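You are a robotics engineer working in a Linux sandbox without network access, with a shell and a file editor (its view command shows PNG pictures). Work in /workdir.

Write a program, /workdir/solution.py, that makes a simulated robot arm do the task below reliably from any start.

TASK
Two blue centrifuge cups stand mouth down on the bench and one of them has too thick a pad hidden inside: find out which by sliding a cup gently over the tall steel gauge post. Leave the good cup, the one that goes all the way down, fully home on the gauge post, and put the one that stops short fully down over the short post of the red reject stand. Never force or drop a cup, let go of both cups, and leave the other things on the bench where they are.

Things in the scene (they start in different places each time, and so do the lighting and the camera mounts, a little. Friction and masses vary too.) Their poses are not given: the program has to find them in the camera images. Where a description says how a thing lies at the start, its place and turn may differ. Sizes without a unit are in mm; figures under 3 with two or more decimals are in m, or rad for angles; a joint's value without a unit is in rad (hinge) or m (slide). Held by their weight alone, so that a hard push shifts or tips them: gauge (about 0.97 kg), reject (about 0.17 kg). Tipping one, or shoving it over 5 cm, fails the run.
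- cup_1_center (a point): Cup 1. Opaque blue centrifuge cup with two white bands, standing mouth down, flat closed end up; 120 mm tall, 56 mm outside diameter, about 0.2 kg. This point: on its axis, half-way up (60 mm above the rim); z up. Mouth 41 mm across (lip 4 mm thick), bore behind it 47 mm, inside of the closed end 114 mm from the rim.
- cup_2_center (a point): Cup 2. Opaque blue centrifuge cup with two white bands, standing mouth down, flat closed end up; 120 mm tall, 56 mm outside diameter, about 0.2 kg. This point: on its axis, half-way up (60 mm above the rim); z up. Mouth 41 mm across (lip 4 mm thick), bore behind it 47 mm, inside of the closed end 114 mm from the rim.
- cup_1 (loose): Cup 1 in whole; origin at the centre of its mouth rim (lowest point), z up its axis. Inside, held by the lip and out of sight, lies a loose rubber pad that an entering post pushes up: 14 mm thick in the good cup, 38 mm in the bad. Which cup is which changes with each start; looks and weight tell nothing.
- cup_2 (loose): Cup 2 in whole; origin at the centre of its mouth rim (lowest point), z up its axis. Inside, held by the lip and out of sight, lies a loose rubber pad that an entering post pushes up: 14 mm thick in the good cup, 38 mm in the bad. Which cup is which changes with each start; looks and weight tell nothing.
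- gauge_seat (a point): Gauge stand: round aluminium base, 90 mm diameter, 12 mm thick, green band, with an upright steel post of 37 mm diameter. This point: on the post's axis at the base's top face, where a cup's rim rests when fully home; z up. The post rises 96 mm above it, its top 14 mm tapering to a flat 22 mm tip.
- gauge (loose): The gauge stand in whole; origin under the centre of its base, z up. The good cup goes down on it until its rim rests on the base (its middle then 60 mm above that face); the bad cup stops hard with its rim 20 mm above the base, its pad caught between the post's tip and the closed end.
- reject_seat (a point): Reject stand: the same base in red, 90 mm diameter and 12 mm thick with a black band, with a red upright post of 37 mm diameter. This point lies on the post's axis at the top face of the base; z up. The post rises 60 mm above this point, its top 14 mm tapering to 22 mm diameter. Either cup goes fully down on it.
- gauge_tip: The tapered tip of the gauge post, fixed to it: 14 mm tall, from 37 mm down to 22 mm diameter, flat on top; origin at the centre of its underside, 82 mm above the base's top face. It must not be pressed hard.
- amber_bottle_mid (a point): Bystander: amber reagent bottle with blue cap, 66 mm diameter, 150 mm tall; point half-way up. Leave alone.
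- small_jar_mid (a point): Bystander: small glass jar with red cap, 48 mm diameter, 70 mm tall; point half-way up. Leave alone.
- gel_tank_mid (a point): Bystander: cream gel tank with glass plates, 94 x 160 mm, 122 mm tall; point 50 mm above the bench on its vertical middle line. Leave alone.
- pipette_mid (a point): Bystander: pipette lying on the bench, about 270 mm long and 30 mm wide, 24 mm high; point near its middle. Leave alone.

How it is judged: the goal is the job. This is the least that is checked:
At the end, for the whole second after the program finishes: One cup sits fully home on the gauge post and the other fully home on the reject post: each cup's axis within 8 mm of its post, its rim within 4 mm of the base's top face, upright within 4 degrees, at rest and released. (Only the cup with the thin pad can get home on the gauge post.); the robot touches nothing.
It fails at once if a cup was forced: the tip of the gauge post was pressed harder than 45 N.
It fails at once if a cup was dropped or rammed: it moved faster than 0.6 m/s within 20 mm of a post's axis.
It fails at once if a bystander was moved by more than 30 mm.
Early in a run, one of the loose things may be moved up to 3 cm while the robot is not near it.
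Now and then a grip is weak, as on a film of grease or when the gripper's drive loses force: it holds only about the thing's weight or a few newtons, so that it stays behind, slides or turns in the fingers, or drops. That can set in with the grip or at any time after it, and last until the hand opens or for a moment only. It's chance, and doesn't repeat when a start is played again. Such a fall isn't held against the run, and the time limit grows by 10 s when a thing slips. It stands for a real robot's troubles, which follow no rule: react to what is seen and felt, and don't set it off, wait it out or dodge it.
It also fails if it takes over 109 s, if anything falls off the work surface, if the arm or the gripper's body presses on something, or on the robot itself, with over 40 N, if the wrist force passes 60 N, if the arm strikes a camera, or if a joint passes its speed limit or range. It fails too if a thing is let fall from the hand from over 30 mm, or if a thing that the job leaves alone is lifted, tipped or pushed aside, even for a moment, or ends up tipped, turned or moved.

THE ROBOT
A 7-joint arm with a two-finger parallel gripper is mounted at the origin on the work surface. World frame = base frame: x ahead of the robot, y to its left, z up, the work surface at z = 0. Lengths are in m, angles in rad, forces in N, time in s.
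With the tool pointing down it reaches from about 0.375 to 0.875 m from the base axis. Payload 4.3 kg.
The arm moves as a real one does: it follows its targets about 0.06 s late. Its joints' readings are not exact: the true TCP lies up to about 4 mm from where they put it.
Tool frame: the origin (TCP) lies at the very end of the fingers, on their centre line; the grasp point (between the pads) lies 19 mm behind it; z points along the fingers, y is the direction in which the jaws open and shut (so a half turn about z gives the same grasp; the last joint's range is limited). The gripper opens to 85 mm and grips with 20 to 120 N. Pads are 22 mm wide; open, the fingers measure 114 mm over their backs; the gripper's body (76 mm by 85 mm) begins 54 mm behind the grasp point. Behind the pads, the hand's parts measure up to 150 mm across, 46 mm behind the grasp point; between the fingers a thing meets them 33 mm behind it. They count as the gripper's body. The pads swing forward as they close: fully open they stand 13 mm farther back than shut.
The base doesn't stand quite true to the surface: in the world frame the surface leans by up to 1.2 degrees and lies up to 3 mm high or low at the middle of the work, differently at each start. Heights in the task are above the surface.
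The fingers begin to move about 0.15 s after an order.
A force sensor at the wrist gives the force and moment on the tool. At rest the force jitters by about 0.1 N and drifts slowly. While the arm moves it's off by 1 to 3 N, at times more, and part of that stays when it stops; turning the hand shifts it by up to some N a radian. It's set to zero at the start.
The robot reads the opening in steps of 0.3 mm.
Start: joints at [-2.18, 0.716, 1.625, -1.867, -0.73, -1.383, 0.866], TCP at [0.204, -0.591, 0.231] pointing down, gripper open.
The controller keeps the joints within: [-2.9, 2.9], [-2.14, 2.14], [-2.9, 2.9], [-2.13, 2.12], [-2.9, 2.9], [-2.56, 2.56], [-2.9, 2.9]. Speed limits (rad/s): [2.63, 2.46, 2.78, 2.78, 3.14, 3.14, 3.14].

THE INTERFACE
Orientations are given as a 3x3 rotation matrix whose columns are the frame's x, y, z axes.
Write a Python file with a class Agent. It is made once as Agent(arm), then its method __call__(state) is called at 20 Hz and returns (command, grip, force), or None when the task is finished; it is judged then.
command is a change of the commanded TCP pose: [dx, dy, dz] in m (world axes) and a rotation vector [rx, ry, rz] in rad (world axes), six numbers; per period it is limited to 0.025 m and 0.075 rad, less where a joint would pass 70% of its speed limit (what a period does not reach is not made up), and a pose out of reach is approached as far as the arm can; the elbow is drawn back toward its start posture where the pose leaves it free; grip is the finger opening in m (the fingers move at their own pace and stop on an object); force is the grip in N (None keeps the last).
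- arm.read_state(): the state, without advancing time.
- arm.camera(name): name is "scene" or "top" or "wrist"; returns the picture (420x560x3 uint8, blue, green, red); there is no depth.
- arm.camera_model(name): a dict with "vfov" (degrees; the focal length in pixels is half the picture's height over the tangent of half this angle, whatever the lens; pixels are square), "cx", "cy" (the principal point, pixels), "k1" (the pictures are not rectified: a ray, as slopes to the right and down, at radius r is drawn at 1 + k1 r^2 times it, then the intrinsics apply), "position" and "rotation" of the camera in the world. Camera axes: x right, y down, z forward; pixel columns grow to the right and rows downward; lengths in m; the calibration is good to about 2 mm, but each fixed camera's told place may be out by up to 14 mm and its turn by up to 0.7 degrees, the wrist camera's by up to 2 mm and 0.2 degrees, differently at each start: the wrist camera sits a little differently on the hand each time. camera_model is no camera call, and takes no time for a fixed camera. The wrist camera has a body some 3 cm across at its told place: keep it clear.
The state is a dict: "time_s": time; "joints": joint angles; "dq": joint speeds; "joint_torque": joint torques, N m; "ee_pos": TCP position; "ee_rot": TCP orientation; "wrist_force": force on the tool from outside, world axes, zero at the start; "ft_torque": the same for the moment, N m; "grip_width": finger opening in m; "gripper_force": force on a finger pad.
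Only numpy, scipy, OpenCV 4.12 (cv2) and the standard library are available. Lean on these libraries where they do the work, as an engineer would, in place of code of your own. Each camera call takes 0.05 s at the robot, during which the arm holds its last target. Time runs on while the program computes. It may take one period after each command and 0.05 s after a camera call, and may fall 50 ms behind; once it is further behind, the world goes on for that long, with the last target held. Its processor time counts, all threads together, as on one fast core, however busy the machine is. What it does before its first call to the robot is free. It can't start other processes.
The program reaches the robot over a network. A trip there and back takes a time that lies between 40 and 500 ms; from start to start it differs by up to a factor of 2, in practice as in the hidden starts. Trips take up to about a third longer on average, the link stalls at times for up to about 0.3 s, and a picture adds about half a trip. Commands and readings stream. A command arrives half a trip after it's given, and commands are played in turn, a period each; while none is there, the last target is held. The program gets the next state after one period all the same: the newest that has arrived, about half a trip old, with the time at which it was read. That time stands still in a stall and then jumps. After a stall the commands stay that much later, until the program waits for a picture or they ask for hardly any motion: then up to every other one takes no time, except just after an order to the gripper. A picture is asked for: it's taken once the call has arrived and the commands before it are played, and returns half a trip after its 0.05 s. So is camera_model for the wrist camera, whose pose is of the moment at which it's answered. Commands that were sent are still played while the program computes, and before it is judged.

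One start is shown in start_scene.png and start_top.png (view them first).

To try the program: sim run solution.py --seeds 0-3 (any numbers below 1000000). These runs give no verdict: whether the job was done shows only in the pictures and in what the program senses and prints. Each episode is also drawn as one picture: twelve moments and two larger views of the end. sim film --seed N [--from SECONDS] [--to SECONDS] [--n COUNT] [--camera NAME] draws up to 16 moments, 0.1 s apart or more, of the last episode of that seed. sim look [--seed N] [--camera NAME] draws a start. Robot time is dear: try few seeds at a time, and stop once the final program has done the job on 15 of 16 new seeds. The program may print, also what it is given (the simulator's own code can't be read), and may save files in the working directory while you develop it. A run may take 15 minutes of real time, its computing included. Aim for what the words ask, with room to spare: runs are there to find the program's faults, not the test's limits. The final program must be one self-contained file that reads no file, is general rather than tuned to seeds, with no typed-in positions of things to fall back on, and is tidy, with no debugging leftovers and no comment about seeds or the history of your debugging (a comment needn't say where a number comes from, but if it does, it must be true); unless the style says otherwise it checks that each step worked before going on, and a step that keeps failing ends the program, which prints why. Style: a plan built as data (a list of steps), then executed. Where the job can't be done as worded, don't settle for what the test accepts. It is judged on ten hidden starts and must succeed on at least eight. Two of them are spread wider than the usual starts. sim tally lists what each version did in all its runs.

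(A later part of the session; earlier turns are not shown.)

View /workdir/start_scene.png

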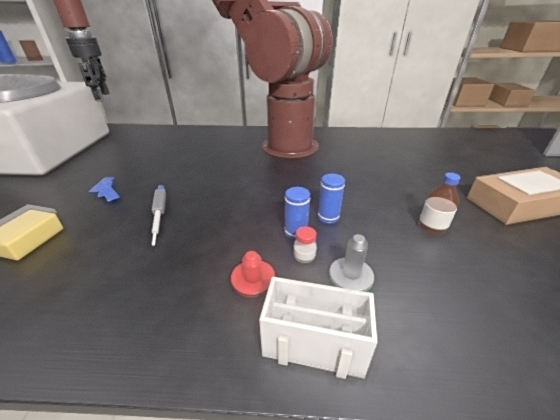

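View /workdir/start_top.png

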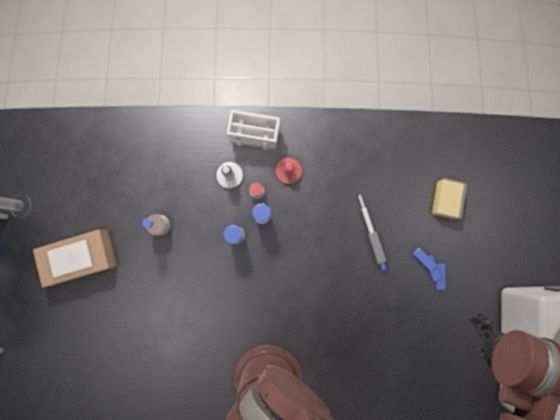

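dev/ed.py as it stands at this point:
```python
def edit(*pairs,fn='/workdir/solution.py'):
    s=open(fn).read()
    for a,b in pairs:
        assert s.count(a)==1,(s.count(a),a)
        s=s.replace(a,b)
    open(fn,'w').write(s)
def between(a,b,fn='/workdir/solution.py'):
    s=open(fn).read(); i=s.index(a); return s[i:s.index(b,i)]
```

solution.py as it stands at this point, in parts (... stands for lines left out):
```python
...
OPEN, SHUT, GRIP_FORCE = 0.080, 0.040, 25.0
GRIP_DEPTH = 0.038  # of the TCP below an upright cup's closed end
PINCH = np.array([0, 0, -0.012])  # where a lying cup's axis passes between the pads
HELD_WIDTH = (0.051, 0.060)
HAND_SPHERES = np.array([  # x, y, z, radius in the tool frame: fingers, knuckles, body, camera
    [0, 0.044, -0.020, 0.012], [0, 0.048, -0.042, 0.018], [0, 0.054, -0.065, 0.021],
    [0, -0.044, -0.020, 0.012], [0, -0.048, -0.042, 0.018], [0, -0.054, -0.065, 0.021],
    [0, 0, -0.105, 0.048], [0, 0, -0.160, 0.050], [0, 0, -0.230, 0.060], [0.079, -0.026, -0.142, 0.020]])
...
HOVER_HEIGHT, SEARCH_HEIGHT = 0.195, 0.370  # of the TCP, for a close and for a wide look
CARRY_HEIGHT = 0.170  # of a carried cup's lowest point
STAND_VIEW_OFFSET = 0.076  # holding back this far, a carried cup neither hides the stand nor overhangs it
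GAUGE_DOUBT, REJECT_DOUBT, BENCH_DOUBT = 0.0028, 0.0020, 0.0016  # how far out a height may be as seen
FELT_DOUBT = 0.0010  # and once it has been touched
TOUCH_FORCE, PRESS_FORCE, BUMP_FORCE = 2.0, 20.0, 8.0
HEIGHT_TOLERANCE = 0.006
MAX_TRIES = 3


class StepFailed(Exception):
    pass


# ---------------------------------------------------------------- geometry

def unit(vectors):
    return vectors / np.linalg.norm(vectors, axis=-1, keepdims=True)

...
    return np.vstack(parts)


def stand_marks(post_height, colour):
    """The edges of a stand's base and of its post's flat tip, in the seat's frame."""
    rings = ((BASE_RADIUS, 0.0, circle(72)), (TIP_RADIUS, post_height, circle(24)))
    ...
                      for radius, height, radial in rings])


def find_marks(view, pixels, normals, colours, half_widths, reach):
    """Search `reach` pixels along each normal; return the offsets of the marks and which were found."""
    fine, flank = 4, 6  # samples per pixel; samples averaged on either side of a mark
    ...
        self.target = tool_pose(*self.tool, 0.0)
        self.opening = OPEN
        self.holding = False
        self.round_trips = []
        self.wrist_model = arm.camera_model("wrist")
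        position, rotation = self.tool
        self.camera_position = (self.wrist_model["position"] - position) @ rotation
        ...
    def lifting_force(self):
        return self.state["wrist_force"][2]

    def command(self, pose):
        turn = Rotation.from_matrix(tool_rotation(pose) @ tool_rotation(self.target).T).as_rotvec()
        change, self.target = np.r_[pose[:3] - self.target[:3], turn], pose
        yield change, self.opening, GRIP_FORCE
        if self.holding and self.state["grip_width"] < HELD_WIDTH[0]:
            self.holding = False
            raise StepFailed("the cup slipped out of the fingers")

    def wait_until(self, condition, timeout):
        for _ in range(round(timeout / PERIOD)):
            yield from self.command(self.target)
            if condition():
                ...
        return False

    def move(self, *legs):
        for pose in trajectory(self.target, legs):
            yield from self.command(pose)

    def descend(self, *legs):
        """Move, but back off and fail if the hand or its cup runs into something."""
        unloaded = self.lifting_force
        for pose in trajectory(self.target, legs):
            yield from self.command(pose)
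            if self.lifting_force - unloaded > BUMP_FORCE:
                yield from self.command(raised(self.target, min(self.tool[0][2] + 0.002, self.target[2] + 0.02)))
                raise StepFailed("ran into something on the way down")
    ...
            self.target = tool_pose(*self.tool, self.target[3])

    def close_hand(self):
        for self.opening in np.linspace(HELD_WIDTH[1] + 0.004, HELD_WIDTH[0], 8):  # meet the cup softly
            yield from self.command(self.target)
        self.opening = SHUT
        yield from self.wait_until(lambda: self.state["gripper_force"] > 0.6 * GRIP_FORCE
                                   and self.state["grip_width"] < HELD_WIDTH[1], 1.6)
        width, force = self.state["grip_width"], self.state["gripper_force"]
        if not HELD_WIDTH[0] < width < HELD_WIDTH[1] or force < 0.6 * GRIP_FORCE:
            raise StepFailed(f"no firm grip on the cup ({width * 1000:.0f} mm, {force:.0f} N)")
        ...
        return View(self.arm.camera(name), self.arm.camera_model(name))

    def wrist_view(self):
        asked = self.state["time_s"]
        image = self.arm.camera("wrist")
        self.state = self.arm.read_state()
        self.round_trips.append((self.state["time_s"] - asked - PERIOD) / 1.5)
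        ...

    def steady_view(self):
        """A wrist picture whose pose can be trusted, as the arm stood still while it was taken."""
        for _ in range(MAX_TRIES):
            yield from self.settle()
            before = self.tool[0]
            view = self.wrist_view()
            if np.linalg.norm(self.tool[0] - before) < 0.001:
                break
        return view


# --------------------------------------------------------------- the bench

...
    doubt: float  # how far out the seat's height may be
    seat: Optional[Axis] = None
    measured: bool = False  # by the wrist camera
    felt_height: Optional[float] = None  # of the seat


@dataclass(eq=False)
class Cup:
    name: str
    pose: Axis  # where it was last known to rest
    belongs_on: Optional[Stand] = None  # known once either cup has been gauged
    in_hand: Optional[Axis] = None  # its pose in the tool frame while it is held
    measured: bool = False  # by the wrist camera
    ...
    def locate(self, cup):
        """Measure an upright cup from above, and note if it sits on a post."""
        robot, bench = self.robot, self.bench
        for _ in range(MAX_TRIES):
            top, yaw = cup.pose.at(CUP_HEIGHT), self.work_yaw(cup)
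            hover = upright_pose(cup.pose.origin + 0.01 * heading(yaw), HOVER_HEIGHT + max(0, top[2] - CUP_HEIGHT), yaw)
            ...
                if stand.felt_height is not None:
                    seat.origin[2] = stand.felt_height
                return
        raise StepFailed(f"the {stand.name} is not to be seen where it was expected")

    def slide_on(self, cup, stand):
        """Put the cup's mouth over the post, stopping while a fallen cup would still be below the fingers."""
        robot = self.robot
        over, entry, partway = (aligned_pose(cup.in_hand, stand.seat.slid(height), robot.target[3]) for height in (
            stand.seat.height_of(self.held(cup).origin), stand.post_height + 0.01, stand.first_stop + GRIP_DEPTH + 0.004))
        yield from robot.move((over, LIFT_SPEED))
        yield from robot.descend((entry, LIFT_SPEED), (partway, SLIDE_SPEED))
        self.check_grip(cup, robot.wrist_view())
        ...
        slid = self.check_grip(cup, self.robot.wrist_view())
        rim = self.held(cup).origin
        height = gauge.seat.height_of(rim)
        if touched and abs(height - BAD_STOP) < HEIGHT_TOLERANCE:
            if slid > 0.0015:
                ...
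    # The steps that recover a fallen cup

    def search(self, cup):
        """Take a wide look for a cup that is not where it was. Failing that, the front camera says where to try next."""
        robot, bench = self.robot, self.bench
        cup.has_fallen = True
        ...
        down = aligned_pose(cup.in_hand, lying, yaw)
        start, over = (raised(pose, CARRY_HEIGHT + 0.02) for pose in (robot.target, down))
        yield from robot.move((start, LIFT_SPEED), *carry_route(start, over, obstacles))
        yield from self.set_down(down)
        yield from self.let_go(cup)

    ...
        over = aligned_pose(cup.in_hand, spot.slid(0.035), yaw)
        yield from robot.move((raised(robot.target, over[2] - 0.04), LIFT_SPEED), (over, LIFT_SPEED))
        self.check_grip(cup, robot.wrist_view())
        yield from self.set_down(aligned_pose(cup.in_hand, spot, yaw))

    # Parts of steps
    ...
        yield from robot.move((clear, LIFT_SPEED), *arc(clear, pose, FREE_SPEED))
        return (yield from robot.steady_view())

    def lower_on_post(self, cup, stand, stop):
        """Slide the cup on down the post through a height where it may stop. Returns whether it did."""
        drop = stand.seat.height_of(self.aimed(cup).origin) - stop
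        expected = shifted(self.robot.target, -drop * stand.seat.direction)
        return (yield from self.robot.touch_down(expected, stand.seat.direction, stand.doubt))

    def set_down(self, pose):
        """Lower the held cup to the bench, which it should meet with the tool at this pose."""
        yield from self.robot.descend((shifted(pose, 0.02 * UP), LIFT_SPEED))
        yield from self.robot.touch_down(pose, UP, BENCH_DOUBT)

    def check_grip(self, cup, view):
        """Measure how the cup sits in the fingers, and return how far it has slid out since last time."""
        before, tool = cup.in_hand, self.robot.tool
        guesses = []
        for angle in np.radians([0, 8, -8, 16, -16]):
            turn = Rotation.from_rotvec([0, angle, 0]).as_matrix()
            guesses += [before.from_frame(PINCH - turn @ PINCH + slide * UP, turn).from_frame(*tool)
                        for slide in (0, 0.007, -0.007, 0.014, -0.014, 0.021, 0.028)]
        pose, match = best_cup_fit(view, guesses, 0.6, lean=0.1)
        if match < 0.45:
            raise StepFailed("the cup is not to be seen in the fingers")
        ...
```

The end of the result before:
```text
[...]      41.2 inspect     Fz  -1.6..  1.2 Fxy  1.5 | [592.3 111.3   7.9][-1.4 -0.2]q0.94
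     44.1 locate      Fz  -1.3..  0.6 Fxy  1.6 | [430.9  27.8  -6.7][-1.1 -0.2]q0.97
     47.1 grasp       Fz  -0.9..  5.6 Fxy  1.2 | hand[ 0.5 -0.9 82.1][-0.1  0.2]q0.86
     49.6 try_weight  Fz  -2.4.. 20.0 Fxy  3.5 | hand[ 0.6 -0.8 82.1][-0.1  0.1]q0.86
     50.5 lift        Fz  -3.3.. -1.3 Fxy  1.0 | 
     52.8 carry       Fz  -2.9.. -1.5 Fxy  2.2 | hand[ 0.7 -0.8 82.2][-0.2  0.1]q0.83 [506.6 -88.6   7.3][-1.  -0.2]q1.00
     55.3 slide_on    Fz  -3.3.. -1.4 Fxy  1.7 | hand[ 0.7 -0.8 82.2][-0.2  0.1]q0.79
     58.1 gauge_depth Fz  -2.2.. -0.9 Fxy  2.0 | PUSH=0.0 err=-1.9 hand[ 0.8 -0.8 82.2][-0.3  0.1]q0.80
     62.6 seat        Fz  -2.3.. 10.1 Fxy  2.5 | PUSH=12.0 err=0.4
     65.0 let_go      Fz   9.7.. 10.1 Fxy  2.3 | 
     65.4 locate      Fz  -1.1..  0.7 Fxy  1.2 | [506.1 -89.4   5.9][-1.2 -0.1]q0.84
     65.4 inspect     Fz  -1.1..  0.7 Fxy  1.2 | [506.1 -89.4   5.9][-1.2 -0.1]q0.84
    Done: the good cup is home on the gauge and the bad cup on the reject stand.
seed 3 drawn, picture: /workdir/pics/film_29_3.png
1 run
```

```bash
cd /workdir/dev; python3 - <<'E'
import pickle,numpy as np,cv2
for r,t0,t1 in (('310030706',57.6,63.5),('310792595',50.2,51.6),('653595401',15,19.5)):
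    L=pickle.load(open(f'runs/{r}.pkl','rb'))
    S=[s for s in L['states'] if t0<=s[0]['time_s']<=t1]
    print(r); print(' '.join(f"{s[0]['time_s']:.2f}:g{s[0]['gripper_force']:.0f},w{s[0]['grip_width']*1000:.1f},f{s[0]['wrist_force'][2]:.1f}" for s in S))
L=pickle.load(open('runs/310792595.pkl','rb'))
cv2.imwrite('../m1.png',np.hstack([s[1] for s in L['shots'] if 14<s[3]['time_s']<26]))
E
```

View /workdir/m1.png

```text
310030706
57.69:g27,w56.1,f-2.4 57.74:g27,w56.1,f-2.4 57.79:g27,w56.1,f-2.1 57.83:g27,w56.1,f-2.1 57.89:g27,w56.1,f-2.4 57.94:g27,w56.1,f-2.5 57.99:g27,w56.1,f-1.6 58.04:g27,w56.1,f-2.1 58.09:g27,w56.1,f-2.3 58.14:g27,w56.1,f-2.7 58.19:g27,w56.1,f-2.6 58.24:g27,w56.1,f-1.9 58.29:g27,w56.1,f-2.2 58.34:g27,w56.1,f-2.1 58.39:g27,w56.1,f-2.8 58.44:g27,w56.1,f-2.1 58.49:g27,w56.1,f-2.3 58.54:g27,w56.1,f-2.0 58.59:g27,w56.1,f-2.0 58.64:g27,w56.1,f-2.4 58.68:g27,w56.1,f-2.3 58.74:g27,w56.1,f-2.4 58.79:g27,w56.1,f-2.7 58.84:g27,w56.1,f-1.8 58.89:g27,w56.1,f-2.0 58.94:g27,w56.1,f-1.7 58.99:g27,w56.1,f-1.2 59.04:g27,w56.1,f-1.1 59.09:g27,w56.1,f-1.0 59.14:g27,w56.1,f-1.5 59.19:g27,w56.1,f-1.8 59.24:g27,w56.1,f-1.9 59.29:g27,w56.1,f-2.8 59.34:g27,w56.1,f-2.0 59.39:g27,w56.1,f-3.0 59.44:g27,w56.1,f-2.8 59.49:g27,w56.1,f-2.4 59.54:g27,w56.1,f-2.5 59.59:g27,w56.1,f-1.5 59.64:g27,w56.1,f-1.6 59.69:g27,w56.1,f-2.0 59.74:g27,w56.1,f-1.6 59.79:g27,w56.1,f-1.8 59.84:g27,w56.1,f-1.3 59.89:g27,w56.1,f-1.3 59.94:g27,w56.1,f-1.4 59.99:g27,w56.1,f-2.1 60.03:g27,w56.1,f-2.0 60.09:g27,w56.1,f-1.7 60.14:g27,w56.1,f-1.8 60.44:g40,w54.6,f-1.7 60.49:g40,w54.6,f-2.0 60.55:g40,w54.6,f-1.9 60.60:g40,w54.6,f-2.1 60.64:g40,w54.6,f-1.7 60.70:g40,w54.6,f-2.0 60.75:g40,w54.6,f-1.4 60.79:g40,w54.6,f-1.3 60.85:g40,w54.6,f-1.3 60.90:g40,w54.6,f-1.6 60.95:g40,w54.6,f-1.4 61.00:g40,w54.6,f-1.8 61.05:g40,w54.6,f-1.8 61.10:g39,w54.6,f-1.7 61.15:g39,w54.6,f-1.9 61.20:g39,w54.6,f-1.7 61.25:g39,w54.6,f-1.7 61.30:g39,w54.6,f-1.6 61.35:g39,w54.6,f-1.4 61.39:g39,w54.6,f-1.0 61.45:g39,w54.6,f-1.3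 61.49:g39,w54.6,f-1.3 61.55:g39,w54.6,f-1.4 61.60:g39,w54.6,f-1.5 61.65:g39,w54.6,f-1.3 61.70:g39,w54.6,f-1.7 61.75:g39,w54.6,f-1.8 61.80:g39,w54.6,f-2.1 61.85:g39,w54.6,f-1.6 61.90:g39,w54.6,f-1.2 61.95:g39,w54.6,f-1.5 62.00:g39,w54.6,f-1.3 62.05:g39,w54.6,f-1.6 62.10:g39,w54.6,f-1.3 62.15:g39,w54.6,f-1.5 62.20:g39,w54.6,f-1.6 62.25:g39,w54.6,f-1.8 62.30:g39,w54.6,f-1.9 62.35:g39,w54.6,f-1.8 62.40:g39,w54.6,f-1.8 62.45:g39,w54.6,f-2.1 62.50:g39,w54.6,f-1.9 62.55:g39,w54.6,f-1.4 62.60:g39,w54.6,f-1.5 62.65:g39,w54.6,f-1.1 62.70:g39,w54.6,f-1.4 62.75:g39,w54.6,f-1.6 62.80:g39,w54.6,f-1.4 62.85:g39,w54.6,f-1.5 62.90:g39,w54.6,f-1.4 62.95:g39,w54.6,f-1.1 63.00:g39,w54.6,f-1.2 63.05:g39,w54.6,f-1.2 63.10:g39,w54.6,f-1.3 63.15:g39,w54.6,f1.1 63.20:g39,w54.6,f3.2 63.25:g40,w54.6,f5.7 63.30:g40,w54.6,f7.9 63.35:g39,w54.6,f2.7 63.40:g39,w54.6,f-1.5 63.45:g39,w54.6,f-1.5
310792595
50.50:g28,w54.4,f-2.2 50.56:g28,w54.4,f-2.3 50.61:g28,w54.4,f-2.4 50.65:g28,w54.4,f-2.5 50.70:g28,w54.4,f-2.3 50.75:g28,w54.4,f-2.6 50.81:g28,w54.4,f-2.7 50.86:g28,w54.4,f-2.3 50.90:g28,w54.4,f-2.8 50.95:g28,w54.4,f-3.1 51.01:g28,w54.4,f-2.7 51.06:g28,w54.4,f-2.4 51.10:g28,w54.4,f-2.6 51.43:g28,w54.4,f-2.3 51.48:g28,w54.4,f-2.3 51.53:g28,w54.4,f-2.2 51.58:g28,w54.4,f-2.4
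653595401
15.11:g29,w54.9,f-1.9 15.16:g29,w54.9,f-2.2 15.21:g29,w54.9,f-2.2 15.26:g29,w54.9,f-2.1 15.31:g29,w54.9,f-2.3 15.36:g29,w54.9,f-2.8 15.40:g29,w54.9,f-2.6 15.46:g29,w54.9,f-2.2 15.51:g29,w54.9,f-2.4 15.56:g29,w54.9,f-2.1 15.61:g29,w54.9,f-2.2 15.65:g29,w54.9,f-1.9 15.71:g29,w54.9,f-2.2 15.76:g29,w54.9,f-2.5 15.81:g29,w54.9,f-2.6 15.86:g29,w54.9,f-2.5 15.91:g29,w54.9,f-2.8 15.96:g29,w54.9,f-1.9 16.01:g29,w54.9,f-2.5 16.06:g29,w54.9,f-2.5 16.11:g29,w54.9,f-2.1 16.16:g29,w54.9,f-2.3 16.21:g29,w54.9,f-1.3 16.26:g29,w54.9,f-1.9 16.31:g29,w54.9,f-1.6 16.36:g29,w54.9,f-1.9 16.41:g29,w54.9,f-2.2 16.46:g29,w54.9,f-2.7 16.51:g29,w54.9,f-2.0 16.56:g29,w54.9,f-1.6 16.61:g29,w54.9,f-1.8 16.66:g29,w54.9,f-1.9 16.70:g29,w54.9,f-1.8 16.76:g29,w54.9,f-1.6 16.80:g29,w54.9,f-2.2 16.86:g29,w54.9,f-1.4 16.90:g29,w54.9,f-1.5 16.96:g29,w54.9,f-1.8 17.01:g29,w54.9,f-2.4 17.06:g29,w54.9,f-1.6 17.11:g29,w54.9,f-2.0 17.16:g29,w54.9,f-2.2 17.21:g29,w54.9,f-1.3 17.26:g29,w54.9,f-1.5 17.31:g29,w54.9,f-1.8 17.36:g29,w54.9,f-2.1 17.41:g29,w54.9,f-1.7 17.46:g29,w54.9,f-2.0 17.50:g29,w54.9,f-2.2 17.56:g29,w54.9,f-1.6 17.61:g29,w54.9,f-2.3 17.66:g29,w54.9,f-2.4 17.71:g29,w54.9,f-2.0 17.76:g29,w54.9,f-2.6 17.81:g29,w54.9,f-2.2 17.86:g29,w54.9,f-2.1 17.91:g29,w54.9,f-1.5 17.96:g29,w54.9,f-0.5 18.01:g29,w54.9,f-1.1 18.06:g29,w54.9,f-1.8 18.11:g29,w54.9,f-2.2 18.16:g29,w54.9,f-2.3 18.21:g29,w54.9,f-1.7 18.26:g29,w54.9,f-1.5 18.31:g29,w54.9,f-1.8 18.36:g29,w54.9,f-1.8 18.41:g29,w54.9,f-1.6 18.45:g29,w54.9,f-2.0 18.51:g29,w54.9,f-2.4 18.55:g29,w54.9,f-2.0 18.61:g29,w54.9,f-1.8 18.66:g29,w54.9,f-2.0 18.71:g29,w54.9,f-1.9 18.75:g29,w54.9,f-1.9 18.81:g29,w54.9,f-1.9 18.86:g29,w54.9,f-1.8 18.91:g29,w54.9,f-1.9 18.96:g29,w54.9,f-1.7 19.01:g29,w54.9,f-1.7 19.06:g29,w54.9,f-1.7 19.11:g29,w54.9,f-1.6 19.16:g29,w54.9,f-1.8 19.21:g29,w54.9,f-1.8 19.26:g29,w54.9,f-1.7 19.31:g29,w54.9,f-1.9 19.36:g29,w54.9,f-1.4 19.41:g29,w54.9,f-1.7
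```

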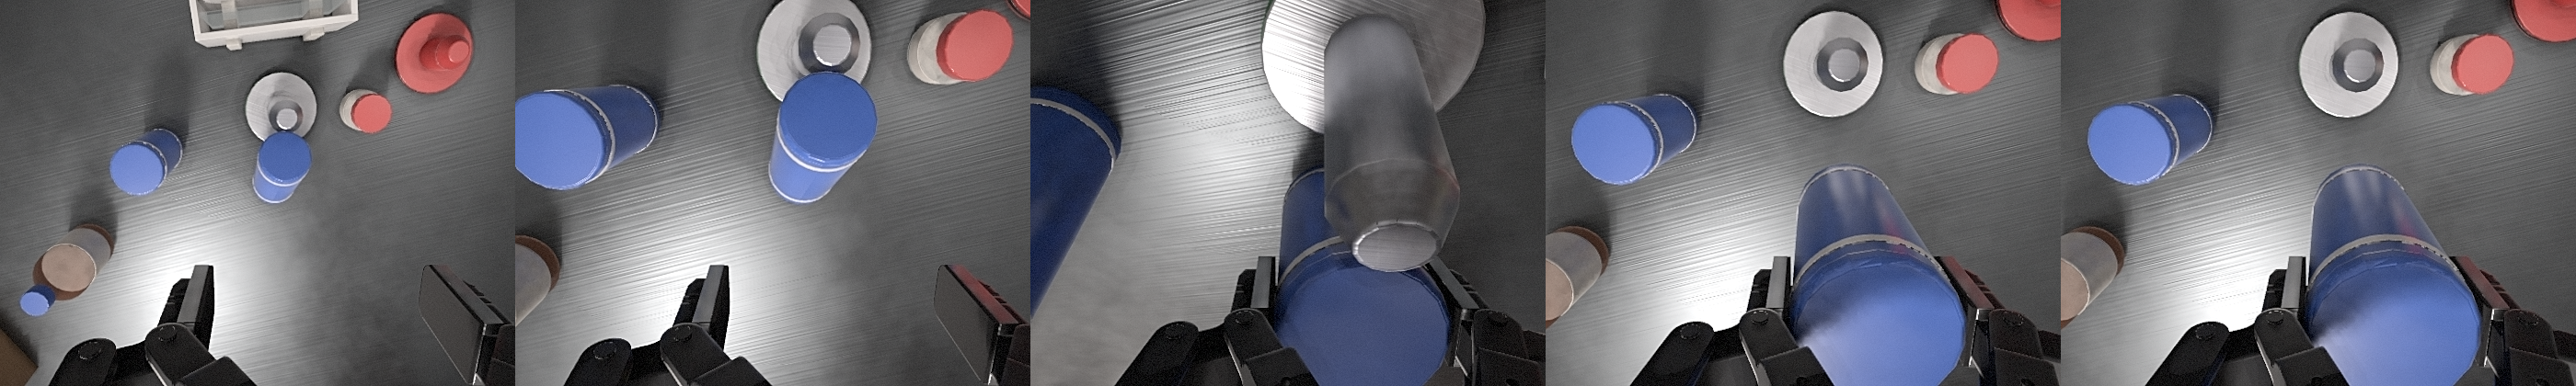

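```bash
cd /workdir/dev; python3 - <<'E'
from ed import *
edit(
('''class StepFailed(Exception):
    pass
''','''class StepFailed(Exception):
    """A step did not achieve what it should."""


class GripShifted(StepFailed):
    """The fingers' opening or force has jumped, so the cup may no longer sit where it was seen."""
'''),
(between("GAUGE_DOUBT, REJECT_DOUBT, BENCH","HEIGHT_TOLERANCE"),
'''GAUGE_DOUBT, REJECT_DOUBT, FELT_DOUBT = 0.0028, 0.0020, 0.0015  # how far out a seat's height may be: seen, touched
LAYING_DOUBT, STANDING_DOUBT = 0.0016, 0.0032  # the same for the bench, when a fallen cup is set down on it
TOUCH_FORCE, PRESS_FORCE, BUMP_FORCE = 2.0, 16.0, 8.0
'''),
("        self.round_trips = []\n","        self.minding_grip = False\n        self.grip_as_seen = self.grip  # at the last wrist picture\n        self.unloaded = self.lifting_force  # at the last stop in free air\n        self.round_trips = []\n"),
('''    def command(self, pose):''','''    @property
    def grip(self):
        return np.array([self.state["grip_width"], self.state["gripper_force"]])

    def command(self, pose):'''),
('''            raise StepFailed("the cup slipped out of the fingers")
''','''            raise StepFailed("the cup slipped out of the fingers")
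        if self.minding_grip and (abs(self.grip - self.grip_as_seen) > GRIP_JUMP).any():
            raise GripShifted("the grip shifted")
'''),
("HELD_WIDTH = (0.051, 0.060)\n","HELD_WIDTH = (0.051, 0.060)\nGRIP_JUMP = (0.0008, 7.0)  # in opening, in force\n"),
('''        unloaded = self.lifting_force
        for pose in traj''','''        for pose in traj'''),
("self.lifting_force - unloaded > BUMP_FORCE","self.lifting_force - self.unloaded > BUMP_FORCE"),
('''        for self.opening in np.linspace(HELD_WIDTH[1] + 0.004, HELD_WIDTH[0], 8):  # meet the cup softly
            yield from self.command(self.target)
''',''),
("HELD_WIDTH[1], 1.6)\n        width, force = self.state[\"grip_width\"], self.state[\"gripper_force\"]","HELD_WIDTH[1], 2.0)\n        width, force = self.grip"),
('''        asked = self.state["time_s"]
''','''        asked, self.grip_as_seen = self.state["time_s"], self.grip
'''),
('''                break
        return view
''','''                break
        self.unloaded = self.lifting_force
        return view
'''),
(between("    def lower_on_post(","    def check_grip("),
'''    def lower_on_post(self, cup, stand, stop):
        """Slide the cup on down the post through a height where it may stop. Returns whether it did."""
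        robot, up = self.robot, stand.seat.direction
        for _ in range(MAX_TRIES):
            expected = shifted(robot.target, (stop - stand.seat.height_of(self.aimed(cup).origin)) * up)
            robot.minding_grip = True
            try:
                return (yield from robot.touch_down(expected, up, stand.doubt))
            except GripShifted:
                self.check_grip(cup, robot.wrist_view())
            finally:
                robot.minding_grip = False
        raise StepFailed("the grip keeps shifting")

    def set_down(self, pose, doubt):
        """Lower the held cup to the bench, which it should meet with the tool at this pose."""
        yield from self.robot.descend((shifted(pose, 0.02 * UP), LIFT_SPEED))
        yield from self.robot.touch_down(pose, UP, doubt)

'''),
("self.set_down(down)","self.set_down(down, LAYING_DOUBT)"),
("self.set_down(aligned_pose(cup.in_hand, spot, yaw))","self.set_down(aligned_pose(cup.in_hand, spot, yaw), STANDING_DOUBT)"),
(between("        for _ in range(MAX_TRIES):\n            yaw = clear_yaw(stand.seat","        raise StepFailed(f\"the {stand.name} is not"),
'''        for enough in (0.8, 0.7, 0.6):  # a first look may be off centre; later ones have no better view to hope for
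            yaw = clear_yaw(stand.seat, robot.target, bench.obstacles(cup, stand), STAND_VIEW_OFFSET)
            beside = upright_pose(stand.seat.origin - STAND_VIEW_OFFSET * heading(yaw), robot.target[2], yaw)
            yield from robot.move(*carry_route(robot.target, beside, bench.obstacles(cup)))
            view = yield from robot.steady_view()
            self.check_grip(cup, view)
            centre = Plane(view, BASE_HEIGHT, stand.seat.origin, 0.07, 0.002).discs(stand.disc_colour, BASE_RADIUS)[0]
            seat, match = fit(view, stand.marks, Axis(centre, bench.surface.direction))
            if match < 0.3 or abs(seat.origin[2] - BASE_HEIGHT) > 0.025:
                break
            bench.correct_layout(stand, seat.origin - stand.seat.origin)
            stand.seat = seat
            if match > enough and seat.angle_to(UP) < np.radians(3):
                if stand.felt_height is not None:
                    seat.origin[2] = stand.felt_height
                return
'''),
(between("def stand_marks(","def find_marks("),""),
('''    felt_height: Optional[float] = None  # of the seat
''','''    felt_height: Optional[float] = None  # of the seat

    def marks(self, _eye):
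        """The edges of the base and of the post's flat tip as seen from above, in the seat's frame."""
        rings = ((BASE_RADIUS, 0.0, circle(72)), (TIP_RADIUS, self.post_height, circle(24)))
        return np.vstack([marks(radius * radial + height * UP, np.cross(UP, radial), radial, self.edge_colour)
                          for radius, height, radial in rings])
'''),
(between("        over, entry, partway = (","        yield from robot.move((over"),
'''        heights = (stand.seat.height_of(self.held(cup).origin), stand.post_height + 0.01,
                   stand.first_stop + GRIP_DEPTH + 0.004)
        over, entry, partway = (aligned_pose(cup.in_hand, stand.seat.slid(h), robot.target[3]) for h in heights)
'''),
('''        """Take a wide look for a cup that is not where it was. Failing that, the front camera says where to try next."""''',
'''        """Take a wide look for a cup that is not where it was. If it fails, the scene camera picks the next place."""'''),
)
E
awk 'length>120{print FILENAME": "FNR}' ../solution.py; cat ../solution.py
```

```text
"""Sort two centrifuge cups by trying them on a gauge post.

The top camera gives the rough layout. The wrist camera then measures each cup
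and stand by fitting its known shape to the picture. A cup is lowered quickly
while it is clear of anything that could stop it, and creeps, watching the
wrist force, through the few millimetres where it may touch down.

make_plan() lists the steps that are left; Job.run() executes them, and plans
afresh when a step fails or finds out something new. Units: m, rad, N, s.
"""
from collections import Counter
from copy import copy
from dataclasses import dataclass
from typing import Callable, NamedTuple, Optional

import cv2
import numpy as np
from scipy.spatial.transform import Rotation

UP = np.array([0.0, 0.0, 1.0])
BLUE, RED, PALE, BRIGHT = range(4)  # the colour measures that a View holds
BLUE_LEVEL = 18

# The things on the bench
CUP_RADIUS, CUP_HEIGHT = 0.028, 0.120
CUP_END_RADIUS = 0.0277  # the closed end's edge is rounded
BAND_HEIGHTS, BAND_RADIUS, BAND_HALF_WIDTH = (0.015, 0.107), 0.0283, 0.002
BASE_RADIUS, BASE_HEIGHT = 0.0451, 0.012  # a bright base looks slightly wider than it is
POST_RADIUS, TIP_RADIUS = 0.0185, 0.011
GAUGE_POST, REJECT_POST = 0.096, 0.060
BAD_STOP = 0.020  # the bad cup's rim stops this far above the gauge's base
BOX_BYSTANDERS = (((0.080, 0.047), 0.122), ((0.135, 0.011), 0.024))  # gel tank, pipette: half size, height
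CAPPED_BYSTANDERS = (  # bottle, jar: the cap's colour and radius, height, radius
    (BLUE, 0.016, 0.150, 0.033), (RED, 0.022, 0.070, 0.024))

# The arm
PERIOD = 0.05
REACH = (0.375, 0.85)
SHOULDER, WRIST_TO_TCP = np.array([0, 0, 0.365]), 0.373
ELBOW_RANGE, ELBOW_SPEED = 0.61, 0.07  # the elbow swings fast as the wrist comes closer to the shoulder than this
TURN_RATE, TILT_RATE = 1.1, 0.65
FREE_SPEED, CARRY_SPEED, LIFT_SPEED = 0.45, 0.20, 0.12
SLIDE_SPEED, APPROACH_SPEED = 0.07, 0.03
ARM_STIFFNESS = 13000.0  # N m/rad about the shoulder, measured by pressing a cup down
REACTION_TIME = 0.15  # on top of the network's round trip

# The hand
OPEN, SHUT, GRIP_FORCE = 0.080, 0.040, 25.0
GRIP_DEPTH = 0.038  # of the TCP below an upright cup's closed end
PINCH = np.array([0, 0, -0.012])  # where a lying cup's axis passes between the pads
HELD_WIDTH = (0.051, 0.060)
GRIP_JUMP = (0.0008, 7.0)  # in opening, in force
HAND_SPHERES = np.array([  # x, y, z, radius in the tool frame: fingers, knuckles, body, camera
    [0, 0.044, -0.020, 0.012], [0, 0.048, -0.042, 0.018], [0, 0.054, -0.065, 0.021],
    [0, -0.044, -0.020, 0.012], [0, -0.048, -0.042, 0.018], [0, -0.054, -0.065, 0.021],
    [0, 0, -0.105, 0.048], [0, 0, -0.160, 0.050], [0, 0, -0.230, 0.060], [0.079, -0.026, -0.142, 0.020]])

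# The job
HOVER_HEIGHT, SEARCH_HEIGHT = 0.195, 0.370  # of the TCP, for a close and for a wide look
CARRY_HEIGHT = 0.170  # of a carried cup's lowest point
STAND_VIEW_OFFSET = 0.076  # holding back this far, a carried cup neither hides the stand nor overhangs it
GAUGE_DOUBT, REJECT_DOUBT, FELT_DOUBT = 0.0028, 0.0020, 0.0015  # how far out a seat's height may be: seen, touched
LAYING_DOUBT, STANDING_DOUBT = 0.0016, 0.0032  # the same for the bench, when a fallen cup is set down on it
TOUCH_FORCE, PRESS_FORCE, BUMP_FORCE = 2.0, 16.0, 8.0
HEIGHT_TOLERANCE = 0.006
MAX_TRIES = 3


class StepFailed(Exception):
    """A step did not achieve what it should."""


class GripShifted(StepFailed):
    """The fingers' opening or force has jumped, so the cup may no longer sit where it was seen."""


# ---------------------------------------------------------------- geometry

def unit(vectors):
    return vectors / np.linalg.norm(vectors, axis=-1, keepdims=True)


def circle(count):
    angles = np.linspace(0, 2 * np.pi, count, endpoint=False)
    return np.c_[np.cos(angles), np.sin(angles), np.zeros(count)]


def heading(yaw):
    return np.array([np.cos(yaw), np.sin(yaw), 0.0])


def yaw_along(line, least):
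    """The heading along a line, one way or the other, that is within half a turn above `least`."""
    return least + (np.arctan2(line[1], line[0]) - least) % np.pi


def swing(start, end):
    """The smallest rotation that takes one direction to another."""
    return Rotation.align_vectors([end], [start])[0]


@dataclass
class Axis:
    """The pose of a round thing: the middle of a cup's rim or of a stand's seat, and its 'up'."""
    origin: np.ndarray
    direction: np.ndarray

    def at(self, height):
        return self.origin + height * self.direction

    def slid(self, height):
        return Axis(self.at(height), self.direction)

    def height_of(self, point):
        return (point - self.origin) @ self.direction

    def distance_to(self, point):
        return np.linalg.norm(point - self.at(self.height_of(point)))

    def angle_to(self, direction):
        return np.arccos(np.clip(self.direction @ direction, -1, 1))

    def frame(self):
        """Three unit vectors as rows, the last along the axis."""
        first = unit(np.cross(self.direction, UP if abs(self.direction[2]) < 0.7 else heading(0)))
        return np.array([first, np.cross(self.direction, first), self.direction])

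    def from_frame(self, position, rotation):
        return Axis(position + rotation @ self.origin, rotation @ self.direction)

    def into_frame(self, position, rotation):
        return Axis((self.origin - position) @ rotation, self.direction @ rotation)


TOP_GRIP = Axis(np.array([0, 0, CUP_HEIGHT - GRIP_DEPTH]), -UP)  # a cup held by its closed end, in the tool frame


# A tool pose is [x, y, z, yaw, tilt about x, tilt about y]; untilted, the tool points down.

def upright_pose(point, height, yaw):
    return np.array([point[0], point[1], height, yaw, 0.0, 0.0])


def tool_rotation(pose):
    down = np.column_stack([heading(pose[3]), heading(pose[3] - np.pi / 2), -UP])
    return Rotation.from_rotvec([pose[4], pose[5], 0]).as_matrix() @ down


def tool_pose(position, rotation, near_yaw):
    tilt = swing(UP, -rotation[:, 2])
    x, y, _ = tilt.inv().apply(rotation[:, 0])
    yaw = near_yaw + np.angle(complex(x, y) * np.exp(-1j * near_yaw))
    return np.r_[position, yaw, tilt.as_rotvec()[:2]]


def aligned_pose(in_hand, axis, yaw):
    """The tool pose that brings a cup, held as `in_hand` in the tool frame, to the pose `axis`."""
    rotation = tool_rotation(upright_pose(axis.origin, 0, yaw))
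    rotation = swing(rotation @ in_hand.direction, axis.direction).as_matrix() @ rotation
    return tool_pose(axis.origin - rotation @ in_hand.origin, rotation, yaw)


def wrist_position(poses):
    return poses[..., :3] + WRIST_TO_TCP * Rotation.from_rotvec(poses[..., [4, 5, 5]] * [1, 1, 0]).apply(UP)


def shifted(pose, offset):
    return np.r_[pose[:3] + offset, pose[3:]]


def raised(pose, height):
    """The same pose, at least this high."""
    return np.r_[pose[:2], max(pose[2], height), pose[3:]]


# ------------------------------------------------------------------ vision

class View:
    """A picture, as four colour measures, with the camera that took it."""

    def __init__(self, image, model):
        b, g, r = cv2.split(image.astype(np.float32))
        self.colours = cv2.merge([b - np.maximum(g, r), r - np.maximum(g, b), np.minimum(np.minimum(b, g), r), r])
        self.size = np.array(image.shape[1::-1])
        self.position, self.rotation = np.array(model["position"]), np.array(model["rotation"])
        self.focal = image.shape[0] / 2 / np.tan(np.radians(model["vfov"]) / 2)
        self.centre, self.k1 = np.array([model["cx"], model["cy"]]), model["k1"]

    def project(self, points):
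        local = (points - self.position) @ self.rotation
        slopes = local[..., :2] / np.maximum(local[..., 2:], 1e-3)
        return self.centre + self.focal * slopes * (1 + self.k1 * (slopes ** 2).sum(-1, keepdims=True))

    def sample(self, pixels):
        return cv2.remap(self.colours, pixels.astype(np.float32), None, cv2.INTER_LINEAR,
                         borderMode=cv2.BORDER_REPLICATE)


class Plane:
    """A view redrawn on a level grid, in which to search for shapes of known size."""
    BORDER = 0.15

    def __init__(self, view, height, centre, half_size, cell):
        self.cell, self.border = cell, int(self.BORDER / cell)
        counts = (np.broadcast_to(half_size, 2) / cell).astype(int) + self.border
        x, y = np.meshgrid(*(c + cell * np.arange(-n, n + 1) for c, n in zip(centre, counts)), indexing="ij")
        grid = np.dstack([x, y, np.full_like(x, height)])
        self.colours = cv2.GaussianBlur(view.sample(view.project(grid)), (0, 0), 0.7)
        self.points = self._shifted(grid, np.zeros(2))

    def _shifted(self, image, offset):
        i, j = self.border + np.round(offset[:2] / self.cell).astype(int)
        return image[i:i + image.shape[0] - 2 * self.border, j:j + image.shape[1] - 2 * self.border]

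    def outline_score(self, colour, points, normals):
        """For each place: how evenly the colour drops across this outline, from inside to outside."""
        image = np.ascontiguousarray(self.colours[..., colour])
        gaps = 1.7 * self.cell * normals
        drops = (self._shifted(image, p - gap) - self._shifted(image, p + gap) for p, gap in zip(points, gaps))
        return sum(np.sqrt(np.maximum(drop, 0)) for drop in drops) / len(points)

    def discs(self, colour, radius, count=1):
        """The centres of the most convincing discs, best first."""
        score = self.outline_score(colour, radius * circle(16), circle(16))
        centres = []
        for _ in range(count):
            i, j = np.unravel_index(score.argmax(), score.shape)
            centres.append(self.points[i, j].copy())
            cv2.circle(score, (int(j), int(i)), int(0.04 / self.cell), 0, -1)
        return centres

    def rectangle(self, colour, half_size):
        """Points round the most convincing rectangle."""
        counts = np.tile(np.round(np.array(half_size[::-1]) / 0.012).astype(int), 2)
        normals = np.repeat(circle(4), counts, axis=0)
        spread = np.concatenate([(2 * np.arange(n) + 1) / n - 1 for n in counts])[:, None] * np.cross(UP, normals)
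        points = (normals + spread) * np.r_[half_size, 0]
        options = []
        for angle in np.radians(np.arange(0, 180, 5)):
            turn = Rotation.from_rotvec(angle * UP)
            score = self.outline_score(colour, turn.apply(points), turn.apply(normals))
            options.append((score.max(), self.points.reshape(-1, 3)[score.argmax()] + turn.apply(points)))
        return max(options, key=lambda option: option[0])[1]

    def blue_patches(self):
        """The middles of the blue patches that are large enough to be a cup."""
        mask = (self._shifted(self.colours[..., BLUE], np.zeros(2)) > BLUE_LEVEL).astype(np.uint8)
        count, labels = cv2.connectedComponents(cv2.morphologyEx(mask, cv2.MORPH_CLOSE, np.ones((5, 5))))
        patches = (self.points[labels == label] for label in range(1, count))
        return [patch.mean(axis=0) for patch in patches if len(patch) * self.cell ** 2 > 2 * CUP_RADIUS ** 2]


def silhouette(view, pose, margin=0.0):
    """The pixels that a cup, grown by a margin, covers."""
    ring = (CUP_RADIUS + margin) * circle(24) @ pose.frame()
    pixels = view.project(np.vstack([pose.at(-margin) + ring, pose.at(CUP_HEIGHT + margin) + ring]))
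    hull = cv2.convexHull(np.round(np.clip(pixels, -5000, 5000)).astype(np.int32))
    return cv2.fillConvexPoly(np.zeros(view.size[::-1], np.uint8), hull, 1) > 0


def cup_overlap(view, pose):
    """How well the blue of the picture fills a cup's silhouette and stays out of its surroundings (0..1)."""
    inside = silhouette(view, pose)
    blue = (view.colours[..., BLUE] > BLUE_LEVEL) & silhouette(view, pose, 0.014)
    return (blue & inside).sum() / max(1, (blue | inside).sum())


def cup_sightings(view, near, other):
    """Rough poses of a cup near a point, upright, leaning or lying, likeliest first. The other cup is left out."""
    view = copy(view)
    view.colours = view.colours * ~silhouette(view, other, 0.004)[..., None]
    end = Plane(view, CUP_HEIGHT, near, 0.2, 0.003).discs(BLUE, CUP_RADIUS)[0]
    leans = [UP] + [unit(UP + slope * side) for slope in (0.25, 0.5, 0.8) for side in circle(12)]
    poses = [Axis(end, direction).slid(-CUP_HEIGHT) for direction in leans]
    for middle in Plane(view, CUP_RADIUS, near, 0.3, 0.003).blue_patches():
        poses += [Axis(middle, direction).slid(-CUP_HEIGHT / 2) for direction in circle(36)[:18]]
    return sorted(poses, key=lambda pose: -cup_overlap(view, pose))


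def is_mouth(view, end):
    """Whether the end face of a cup at this pose is its mouth. The closed end is evenly shaded; the mouth is not."""
    offsets = np.vstack([radius * circle(32) for radius in np.linspace(0.006, 0.022, 6)])
    shades = view.sample(view.project(end.origin + offsets @ end.frame())[None])[0, :, PALE]
    trend = np.c_[offsets[:, :2], np.ones(len(offsets))]
    unevenness = np.abs(shades - trend @ np.linalg.lstsq(trend, shades, rcond=None)[0]).mean()
    return unevenness / shades.mean() > 0.11


def marks(points, tangents, across, colour, stripe=False):
    """Model points to look for: edges, where the colour drops along `across`, or stripes of that half-width."""
    count = len(points)
    return np.c_[points, np.broadcast_to(tangents, (count, 3)), np.broadcast_to(across, (count, 3)),
                 np.full(count, colour), np.full(count, stripe)]


def cup_marks(eye):
    """The silhouette and the white bands of a cup as seen from `eye`, in the cup's frame."""
    radial = circle(72)
    along = np.cross(UP, radial)
    facing = radial @ eye - CUP_RADIUS
    parts = []
    for radius, height, outward in ((CUP_END_RADIUS, CUP_HEIGHT, 1), (CUP_RADIUS, 0.0, -1)):
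        end_seen = outward * (eye[2] - height) > 0
        seen = facing < 0 if end_seen else facing > 0.3 * abs(eye[2] - height)
        parts.append(marks(radius * radial[seen] + height * UP, along[seen],
                           radial[seen] if end_seen else outward * UP, BLUE))
    for height in BAND_HEIGHTS:
        seen = facing > 0.06 * abs(eye[2] - height)
        across = BAND_HALF_WIDTH * np.sign(height - eye[2]) * UP + (BAND_RADIUS - CUP_RADIUS) * radial[seen]
        parts.append(marks(BAND_RADIUS * radial[seen] + height * UP, along[seen], across, PALE, stripe=True))
    distance = np.hypot(*eye[:2])
    if distance > 1.5 * CUP_RADIUS:
        for sign in (-1, 1):
            side = heading(np.arctan2(eye[1], eye[0]) + sign * np.arccos(CUP_RADIUS / distance))
            parts.append(marks(CUP_RADIUS * side + np.outer(np.linspace(0.025, 0.09, 12), UP), UP, side, BLUE))
    return np.vstack(parts)


def find_marks(view, pixels, normals, colours, half_widths, reach):
    """Search `reach` pixels along each normal; return the offsets of the marks and which were found."""
    fine, flank = 4, 6  # samples per pixel; samples averaged on either side of a mark
    half = np.round(half_widths * fine).astype(int)[:, None]
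< truncated lines 323-838 >
...ean=0.2 if cup.has_fallen else 0.02)
            if match < 0.4:
                break
            bench.correct_layout(cup, pose.origin - cup.pose.origin)
            cup.pose, cup.located = pose, match > 0.55 and np.linalg.norm(pose.origin[:2] - hover[:2]) < 0.045
            if cup.located and cup.has_fallen and is_mouth(view, pose.slid(CUP_HEIGHT)):
                cup.located = False
                raise StepFailed("the cup stands mouth up")
            if cup.located:
                bench.surface = bench.surface or pose
                bench.note_resting_place(cup)
                return REPLAN
        cup.lost = True
        raise StepFailed("the cup is not standing where it was expected")

    def grasp(self, cup):
        robot = self.robot
        cup.located = False
        down = aligned_pose(TOP_GRIP, cup.pose, self.work_yaw(cup))
        check_reach(down)
        above = shifted(down, (GRIP_DEPTH + 0.03) * cup.pose.direction)
        yield from robot.descend((above, LIFT_SPEED), (down, 0.09))
        yield from robot.close_hand()
        cup.in_hand = TOP_GRIP
        self.check_grip(cup, robot.wrist_view())

    def try_weight(self, cup):
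        """Lift the cup just clear, and put it back if it does not come along."""
        robot = self.robot
        start = robot.target
        yield from robot.move((shifted(start, 0.010 * UP), 0.05))
        slid = self.check_grip(cup, robot.wrist_view())
        if slid > 0.003:
            yield from robot.move((shifted(start, min(slid + 0.002, 0.010) * UP), APPROACH_SPEED))
            yield from robot.open_hand()
            raise StepFailed(f"the cup slid {slid * 1000:.0f} mm in the fingers")

    def lift(self, cup):
        """Raise the cup square to the bench, which also takes it off a post."""
        start = self.robot.target
        rise = (CARRY_HEIGHT - self.aimed(cup).origin[2]) * self.bench.surface.direction
        yield from self.robot.move((shifted(start, 0.06 * rise), 0.02), (shifted(start, rise), LIFT_SPEED))

    def carry(self, cup, stand):
        """Bring the cup next to a stand, and measure both in one picture."""
        robot, bench = self.robot, self.bench
        for enough in (0.8, 0.7, 0.6):  # a first look may be off centre; later ones have no better view to hope for
            yaw = clear_yaw(stand.seat, robot.target, bench.obstacles(cup, stand), STAND_VIEW_OFFSET)
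            beside = upright_pose(stand.seat.origin - STAND_VIEW_OFFSET * heading(yaw), robot.target[2], yaw)
            yield from robot.move(*carry_route(robot.target, beside, bench.obstacles(cup)))
            view = yield from robot.steady_view()
            self.check_grip(cup, view)
            centre = Plane(view, BASE_HEIGHT, stand.seat.origin, 0.07, 0.002).discs(stand.disc_colour, BASE_RADIUS)[0]
            seat, match = fit(view, stand.marks, Axis(centre, bench.surface.direction))
            if match < 0.3 or abs(seat.origin[2] - BASE_HEIGHT) > 0.025:
                break
            bench.correct_layout(stand, seat.origin - stand.seat.origin)
            stand.seat = seat
            if match > enough and seat.angle_to(UP) < np.radians(3):
                if stand.felt_height is not None:
                    seat.origin[2] = stand.felt_height
                return
        raise StepFailed(f"the {stand.name} is not to be seen where it was expected")

    def slide_on(self, cup, stand):
        """Put the cup's mouth over the post, stopping while a fallen cup would still be below the fingers."""
        robot = self.robot
        heights = (stand.seat.height_of(self.held(cup).origin), stand.post_height + 0.01,
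                   stand.first_stop + GRIP_DEPTH + 0.004)
        over, entry, partway = (aligned_pose(cup.in_hand, stand.seat.slid(h), robot.target[3]) for h in heights)
        yield from robot.move((over, LIFT_SPEED))
        yield from robot.descend((entry, LIFT_SPEED), (partway, SLIDE_SPEED))
        self.check_grip(cup, robot.wrist_view())
        if stand.seat.distance_to(self.held(cup).origin) > 0.008:
            raise StepFailed("the cup is not in line with the post")

    def gauge_depth(self, cup):
        """Feel for the bad cup's stop, then see how far down the cup itself has got."""
        gauge = self.bench.gauge
        touched = yield from self.lower_on_post(cup, gauge, BAD_STOP)
        slid = self.check_grip(cup, self.robot.wrist_view())
        rim = self.held(cup).origin
        height = gauge.seat.height_of(rim)
        if touched and abs(height - BAD_STOP) < HEIGHT_TOLERANCE:
            if slid > 0.0015:
                raise StepFailed("what felt like a stop may have been the cup sliding in the fingers")
            self.bench.sort(cup, self.bench.reject)
            gauge.felt_height, gauge.doubt = rim[2] - BAD_STOP, FELT_DOUBT
            return REPLAN
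        if height > BAD_STOP + HEIGHT_TOLERANCE:
            raise StepFailed(f"the cup is stuck {height * 1000:.0f} mm up the post")
        if slid < -0.0015 and height > BAD_STOP / 2:
            yield from self.robot.open_hand()
            raise StepFailed("the cup stayed behind while the fingers slid down it")

    def seat(self, cup, stand):
        touched = yield from self.lower_on_post(cup, stand, 0.0)
        height = stand.seat.height_of(self.held(cup).origin)
        if touched and abs(height) > HEIGHT_TOLERANCE:
            raise StepFailed(f"the cup stopped {height * 1000:.0f} mm above the seat")

    def let_go(self, cup):
        cup.pose, cup.in_hand = self.held(cup), None
        yield from self.robot.open_hand()

    def inspect(self, cup, stand):
        yield from self.locate(cup)
        if not cup.home:
            raise StepFailed(f"the cup is not fully home on the {stand.name}")
        return REPLAN

    # The steps that recover a fallen cup

    def search(self, cup):
        """Take a wide look for a cup that is not where it was. If it fails, the scene camera picks the next place."""
        robot, bench = self.robot, self.bench
        cup.has_fallen = True
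        near, yaw = cup.pose.origin, robot.target[3]
        view = yield from self.look_from(upright_pose(within_reach(near + 0.05 * heading(yaw)), SEARCH_HEIGHT, yaw))
        fits = [fit(view, cup_marks, guess, lean=0.2) for guess in cup_sightings(view, near, bench.other(cup).pose)[:6]]
        pose, match = max(fits, key=lambda result: result[1] * cup_overlap(view, result[0]))
        if match > 0.5 and not bench.is_other_cup(pose, cup):
            cup.pose, cup.lost = pose, False
            return REPLAN
        cup.pose = cup_sightings(robot.fixed_view("scene"), near, bench.other(cup).pose)[0]
        raise StepFailed("the cup is not to be seen below the hand")

    def locate_lying(self, cup):
        """Measure a lying cup from beyond one end, and see whether that end is its mouth."""
        middle = cup.pose.at(CUP_HEIGHT / 2)
        yaw = yaw_along(cup.pose.direction, np.arctan2(middle[1], middle[0]) - np.radians(30))
        view = yield from self.look_from(upright_pose(within_reach(middle + 0.11 * heading(yaw)), HOVER_HEIGHT, yaw))
        guesses = [cup.pose] + cup_sightings(view, middle, self.bench.other(cup).pose)[:3]
        pose, match = best_cup_fit(view, guesses, 0.7, lean=0.2)
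        if match < 0.5 or abs(pose.direction[2]) > 0.4:
            cup.lost = True
            raise StepFailed("the cup is not lying where it was expected")
        ends = pose, Axis(pose.at(CUP_HEIGHT), -pose.direction)
        near, far = sorted(ends, key=lambda end: end.direction @ heading(yaw))
        pose = fit(view, cup_marks, near if is_mouth(view, near) else far, lean=0.2)[0]
        middle = pose.at(CUP_HEIGHT / 2)
        surface, ray = self.bench.surface_at(middle), middle - view.position
        if abs(pose.direction @ surface.direction) < 0.05:  # flat on the bench, which is the better guide to its height
            pose.origin -= ray * (surface.height_of(middle) - CUP_RADIUS) / (ray @ surface.direction)
        cup.pose = pose

    def grasp_lying(self, cup):
        """Grip a lying cup from above, wherever along it the hand has room."""
        robot, obstacles = self.robot, self.bench.obstacles(cup)
        yaw = yaw_along(cup.pose.direction, robot.target[3] - np.pi / 2)
        points = [cup.pose.at(CUP_HEIGHT / 2 + along) for along in (0, 0.015, -0.015, 0.03, -0.03, 0.045, -0.045)]
        down = max((upright_pose(point, point[2] + PINCH[2], yaw) for point in points),
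                   key=lambda pose: min(hand_room(pose, obstacles), 0.015))
        check_reach(down)
        if hand_room(down, obstacles) < 0:
            raise StepFailed("there is no room for the fingers beside the fallen cup")
        yield from robot.move((raised(down, HOVER_HEIGHT - 0.02), CARRY_SPEED))
        yield from robot.descend((shifted(down, 0.05 * UP), LIFT_SPEED), (down, SLIDE_SPEED))
        yield from robot.close_hand()
        cup.in_hand = cup.pose.into_frame(down[:3], tool_rotation(down))

    def lay_in_the_clear(self, cup):
        """Lay the cup across the arm's reach, at a spot with room for the hand to lean both ways."""
        robot, obstacles = self.robot, self.bench.obstacles(cup)

        def layout(spot):
            yaw = np.arctan2(spot[1], spot[0]) + np.pi / 2
            middle = self.bench.surface_at(spot).at(CUP_RADIUS)
            return Axis(middle, np.sign(cup.in_hand.direction[0]) * heading(yaw)).slid(-CUP_HEIGHT / 2), yaw

        def merit(spot):
            lying, yaw = layout(spot)
            grip = slanted_grip(lying, yaw)
            poses = [aligned_pose(grip, axis, yaw) for axis in (lying, Axis(spot, UP))]
            room = min(hand_room(pose, obstacles) for pose in (aligned_pose(cup.in_hand, lying, yaw), *poses))
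            bare = bare_radius(np.array([lying.origin, spot, lying.at(CUP_HEIGHT)]), obstacles).min() - CUP_RADIUS
            return min(room, bare, 0.04) - 0.02 * np.linalg.norm(spot - robot.target[:3])

        spot = max(reachable_places(np.arange(0.44, 0.70, 0.03)), key=merit)
        if merit(spot) < 0.005:
            raise StepFailed("there is no room on the bench to stand the cup up")
        lying, yaw = layout(spot)
        down = aligned_pose(cup.in_hand, lying, yaw)
        start, over = (raised(pose, CARRY_HEIGHT + 0.02) for pose in (robot.target, down))
        yield from robot.move((start, LIFT_SPEED), *carry_route(start, over, obstacles))
        yield from self.set_down(down, LAYING_DOUBT)
        yield from self.let_go(cup)

    def grasp_slanted(self, cup):
        """Grip the lying cup again, leaning over its closed end."""
        robot = self.robot
        grip = slanted_grip(cup.pose, robot.target[3])
        down = aligned_pose(grip, cup.pose, robot.target[3])
        yield from robot.move((shifted(down, -0.025 * tool_rotation(down)[:, 2]), LIFT_SPEED))
        yield from robot.descend((down, APPROACH_SPEED))
        yield from robot.close_hand()
        cup.in_hand = grip

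    def stand_up(self, cup):
        """Lean the hand over the other way, which turns the cup mouth down, and set it on the bench."""
        robot = self.robot
        spot, yaw = self.bench.surface_at(cup.pose.at(CUP_HEIGHT / 2)), robot.target[3]
        over = aligned_pose(cup.in_hand, spot.slid(0.035), yaw)
        yield from robot.move((raised(robot.target, over[2] - 0.04), LIFT_SPEED), (over, LIFT_SPEED))
        self.check_grip(cup, robot.wrist_view())
        yield from self.set_down(aligned_pose(cup.in_hand, spot, yaw), STANDING_DOUBT)

    # Parts of steps

    def held(self, cup):
        """Where a held cup is."""
        return cup.in_hand.from_frame(*self.robot.tool)

    def aimed(self, cup):
        """Where a held cup will be once the arm has caught up with its commands."""
        return cup.in_hand.from_frame(self.robot.target[:3], tool_rotation(self.robot.target))

    def work_yaw(self, cup):
        under = [stand for stand in self.bench.stands if stand.seat.distance_to(cup.pose.origin) < 0.03]
        return clear_yaw(cup.pose, self.robot.target, self.bench.obstacles(cup, *under))

    def look_from(self, pose):
        """Go there empty-handed, above everything on the bench, and take a wrist picture."""
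        robot = self.robot
        yield from robot.open_hand()
        clear = raised(robot.target, HOVER_HEIGHT)
        yield from robot.move((clear, LIFT_SPEED), *arc(clear, pose, FREE_SPEED))
        return (yield from robot.steady_view())

    def lower_on_post(self, cup, stand, stop):
        """Slide the cup on down the post through a height where it may stop. Returns whether it did."""
        robot, up = self.robot, stand.seat.direction
        for _ in range(MAX_TRIES):
            expected = shifted(robot.target, (stop - stand.seat.height_of(self.aimed(cup).origin)) * up)
            robot.minding_grip = True
            try:
                return (yield from robot.touch_down(expected, up, stand.doubt))
            except GripShifted:
                self.check_grip(cup, robot.wrist_view())
            finally:
                robot.minding_grip = False
        raise StepFailed("the grip keeps shifting")

    def set_down(self, pose, doubt):
        """Lower the held cup to the bench, which it should meet with the tool at this pose."""
        yield from self.robot.descend((shifted(pose, 0.02 * UP), LIFT_SPEED))
        yield from self.robot.touch_down(pose, UP, doubt)

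    def check_grip(self, cup, view):
        """Measure how the cup sits in the fingers, and return how far it has slid out since last time."""
        before, tool = cup.in_hand, self.robot.tool
        guesses = []
        for angle in np.radians([0, 8, -8, 16, -16]):
            turn = Rotation.from_rotvec([0, angle, 0]).as_matrix()
            guesses += [before.from_frame(PINCH - turn @ PINCH + slide * UP, turn).from_frame(*tool)
                        for slide in (0, 0.007, -0.007, 0.014, -0.014, 0.021, 0.028)]
        pose, match = best_cup_fit(view, guesses, 0.6, lean=0.1)
        if match < 0.45:
            raise StepFailed("the cup is not to be seen in the fingers")
        cup.in_hand = pose.into_frame(*tool)
        return -before.height_of(cup.in_hand.origin)

    def forget_loose_cup(self):
        """A cup that is no longer gripped has to be looked for, starting under the hand."""
        for cup in self.bench.cups:
            if cup.in_hand is not None and not self.robot.holding:
                below = self.held(cup).at(CUP_HEIGHT / 2)
                cup.lost = cup.lying or below[2] > CARRY_HEIGHT
                cup.pose, cup.in_hand = Axis(below * [1, 1, 0], UP), None


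class Agent:
    def __init__(self, arm):
        self.arm = arm
        self.robot = self.commands = None

    def __call__(self, state):
        if self.robot is None:
            self.robot = Robot(self.arm, state)
            self.commands = Job(self.robot).run()
        self.robot.state = state
        return next(self.commands, None)
```

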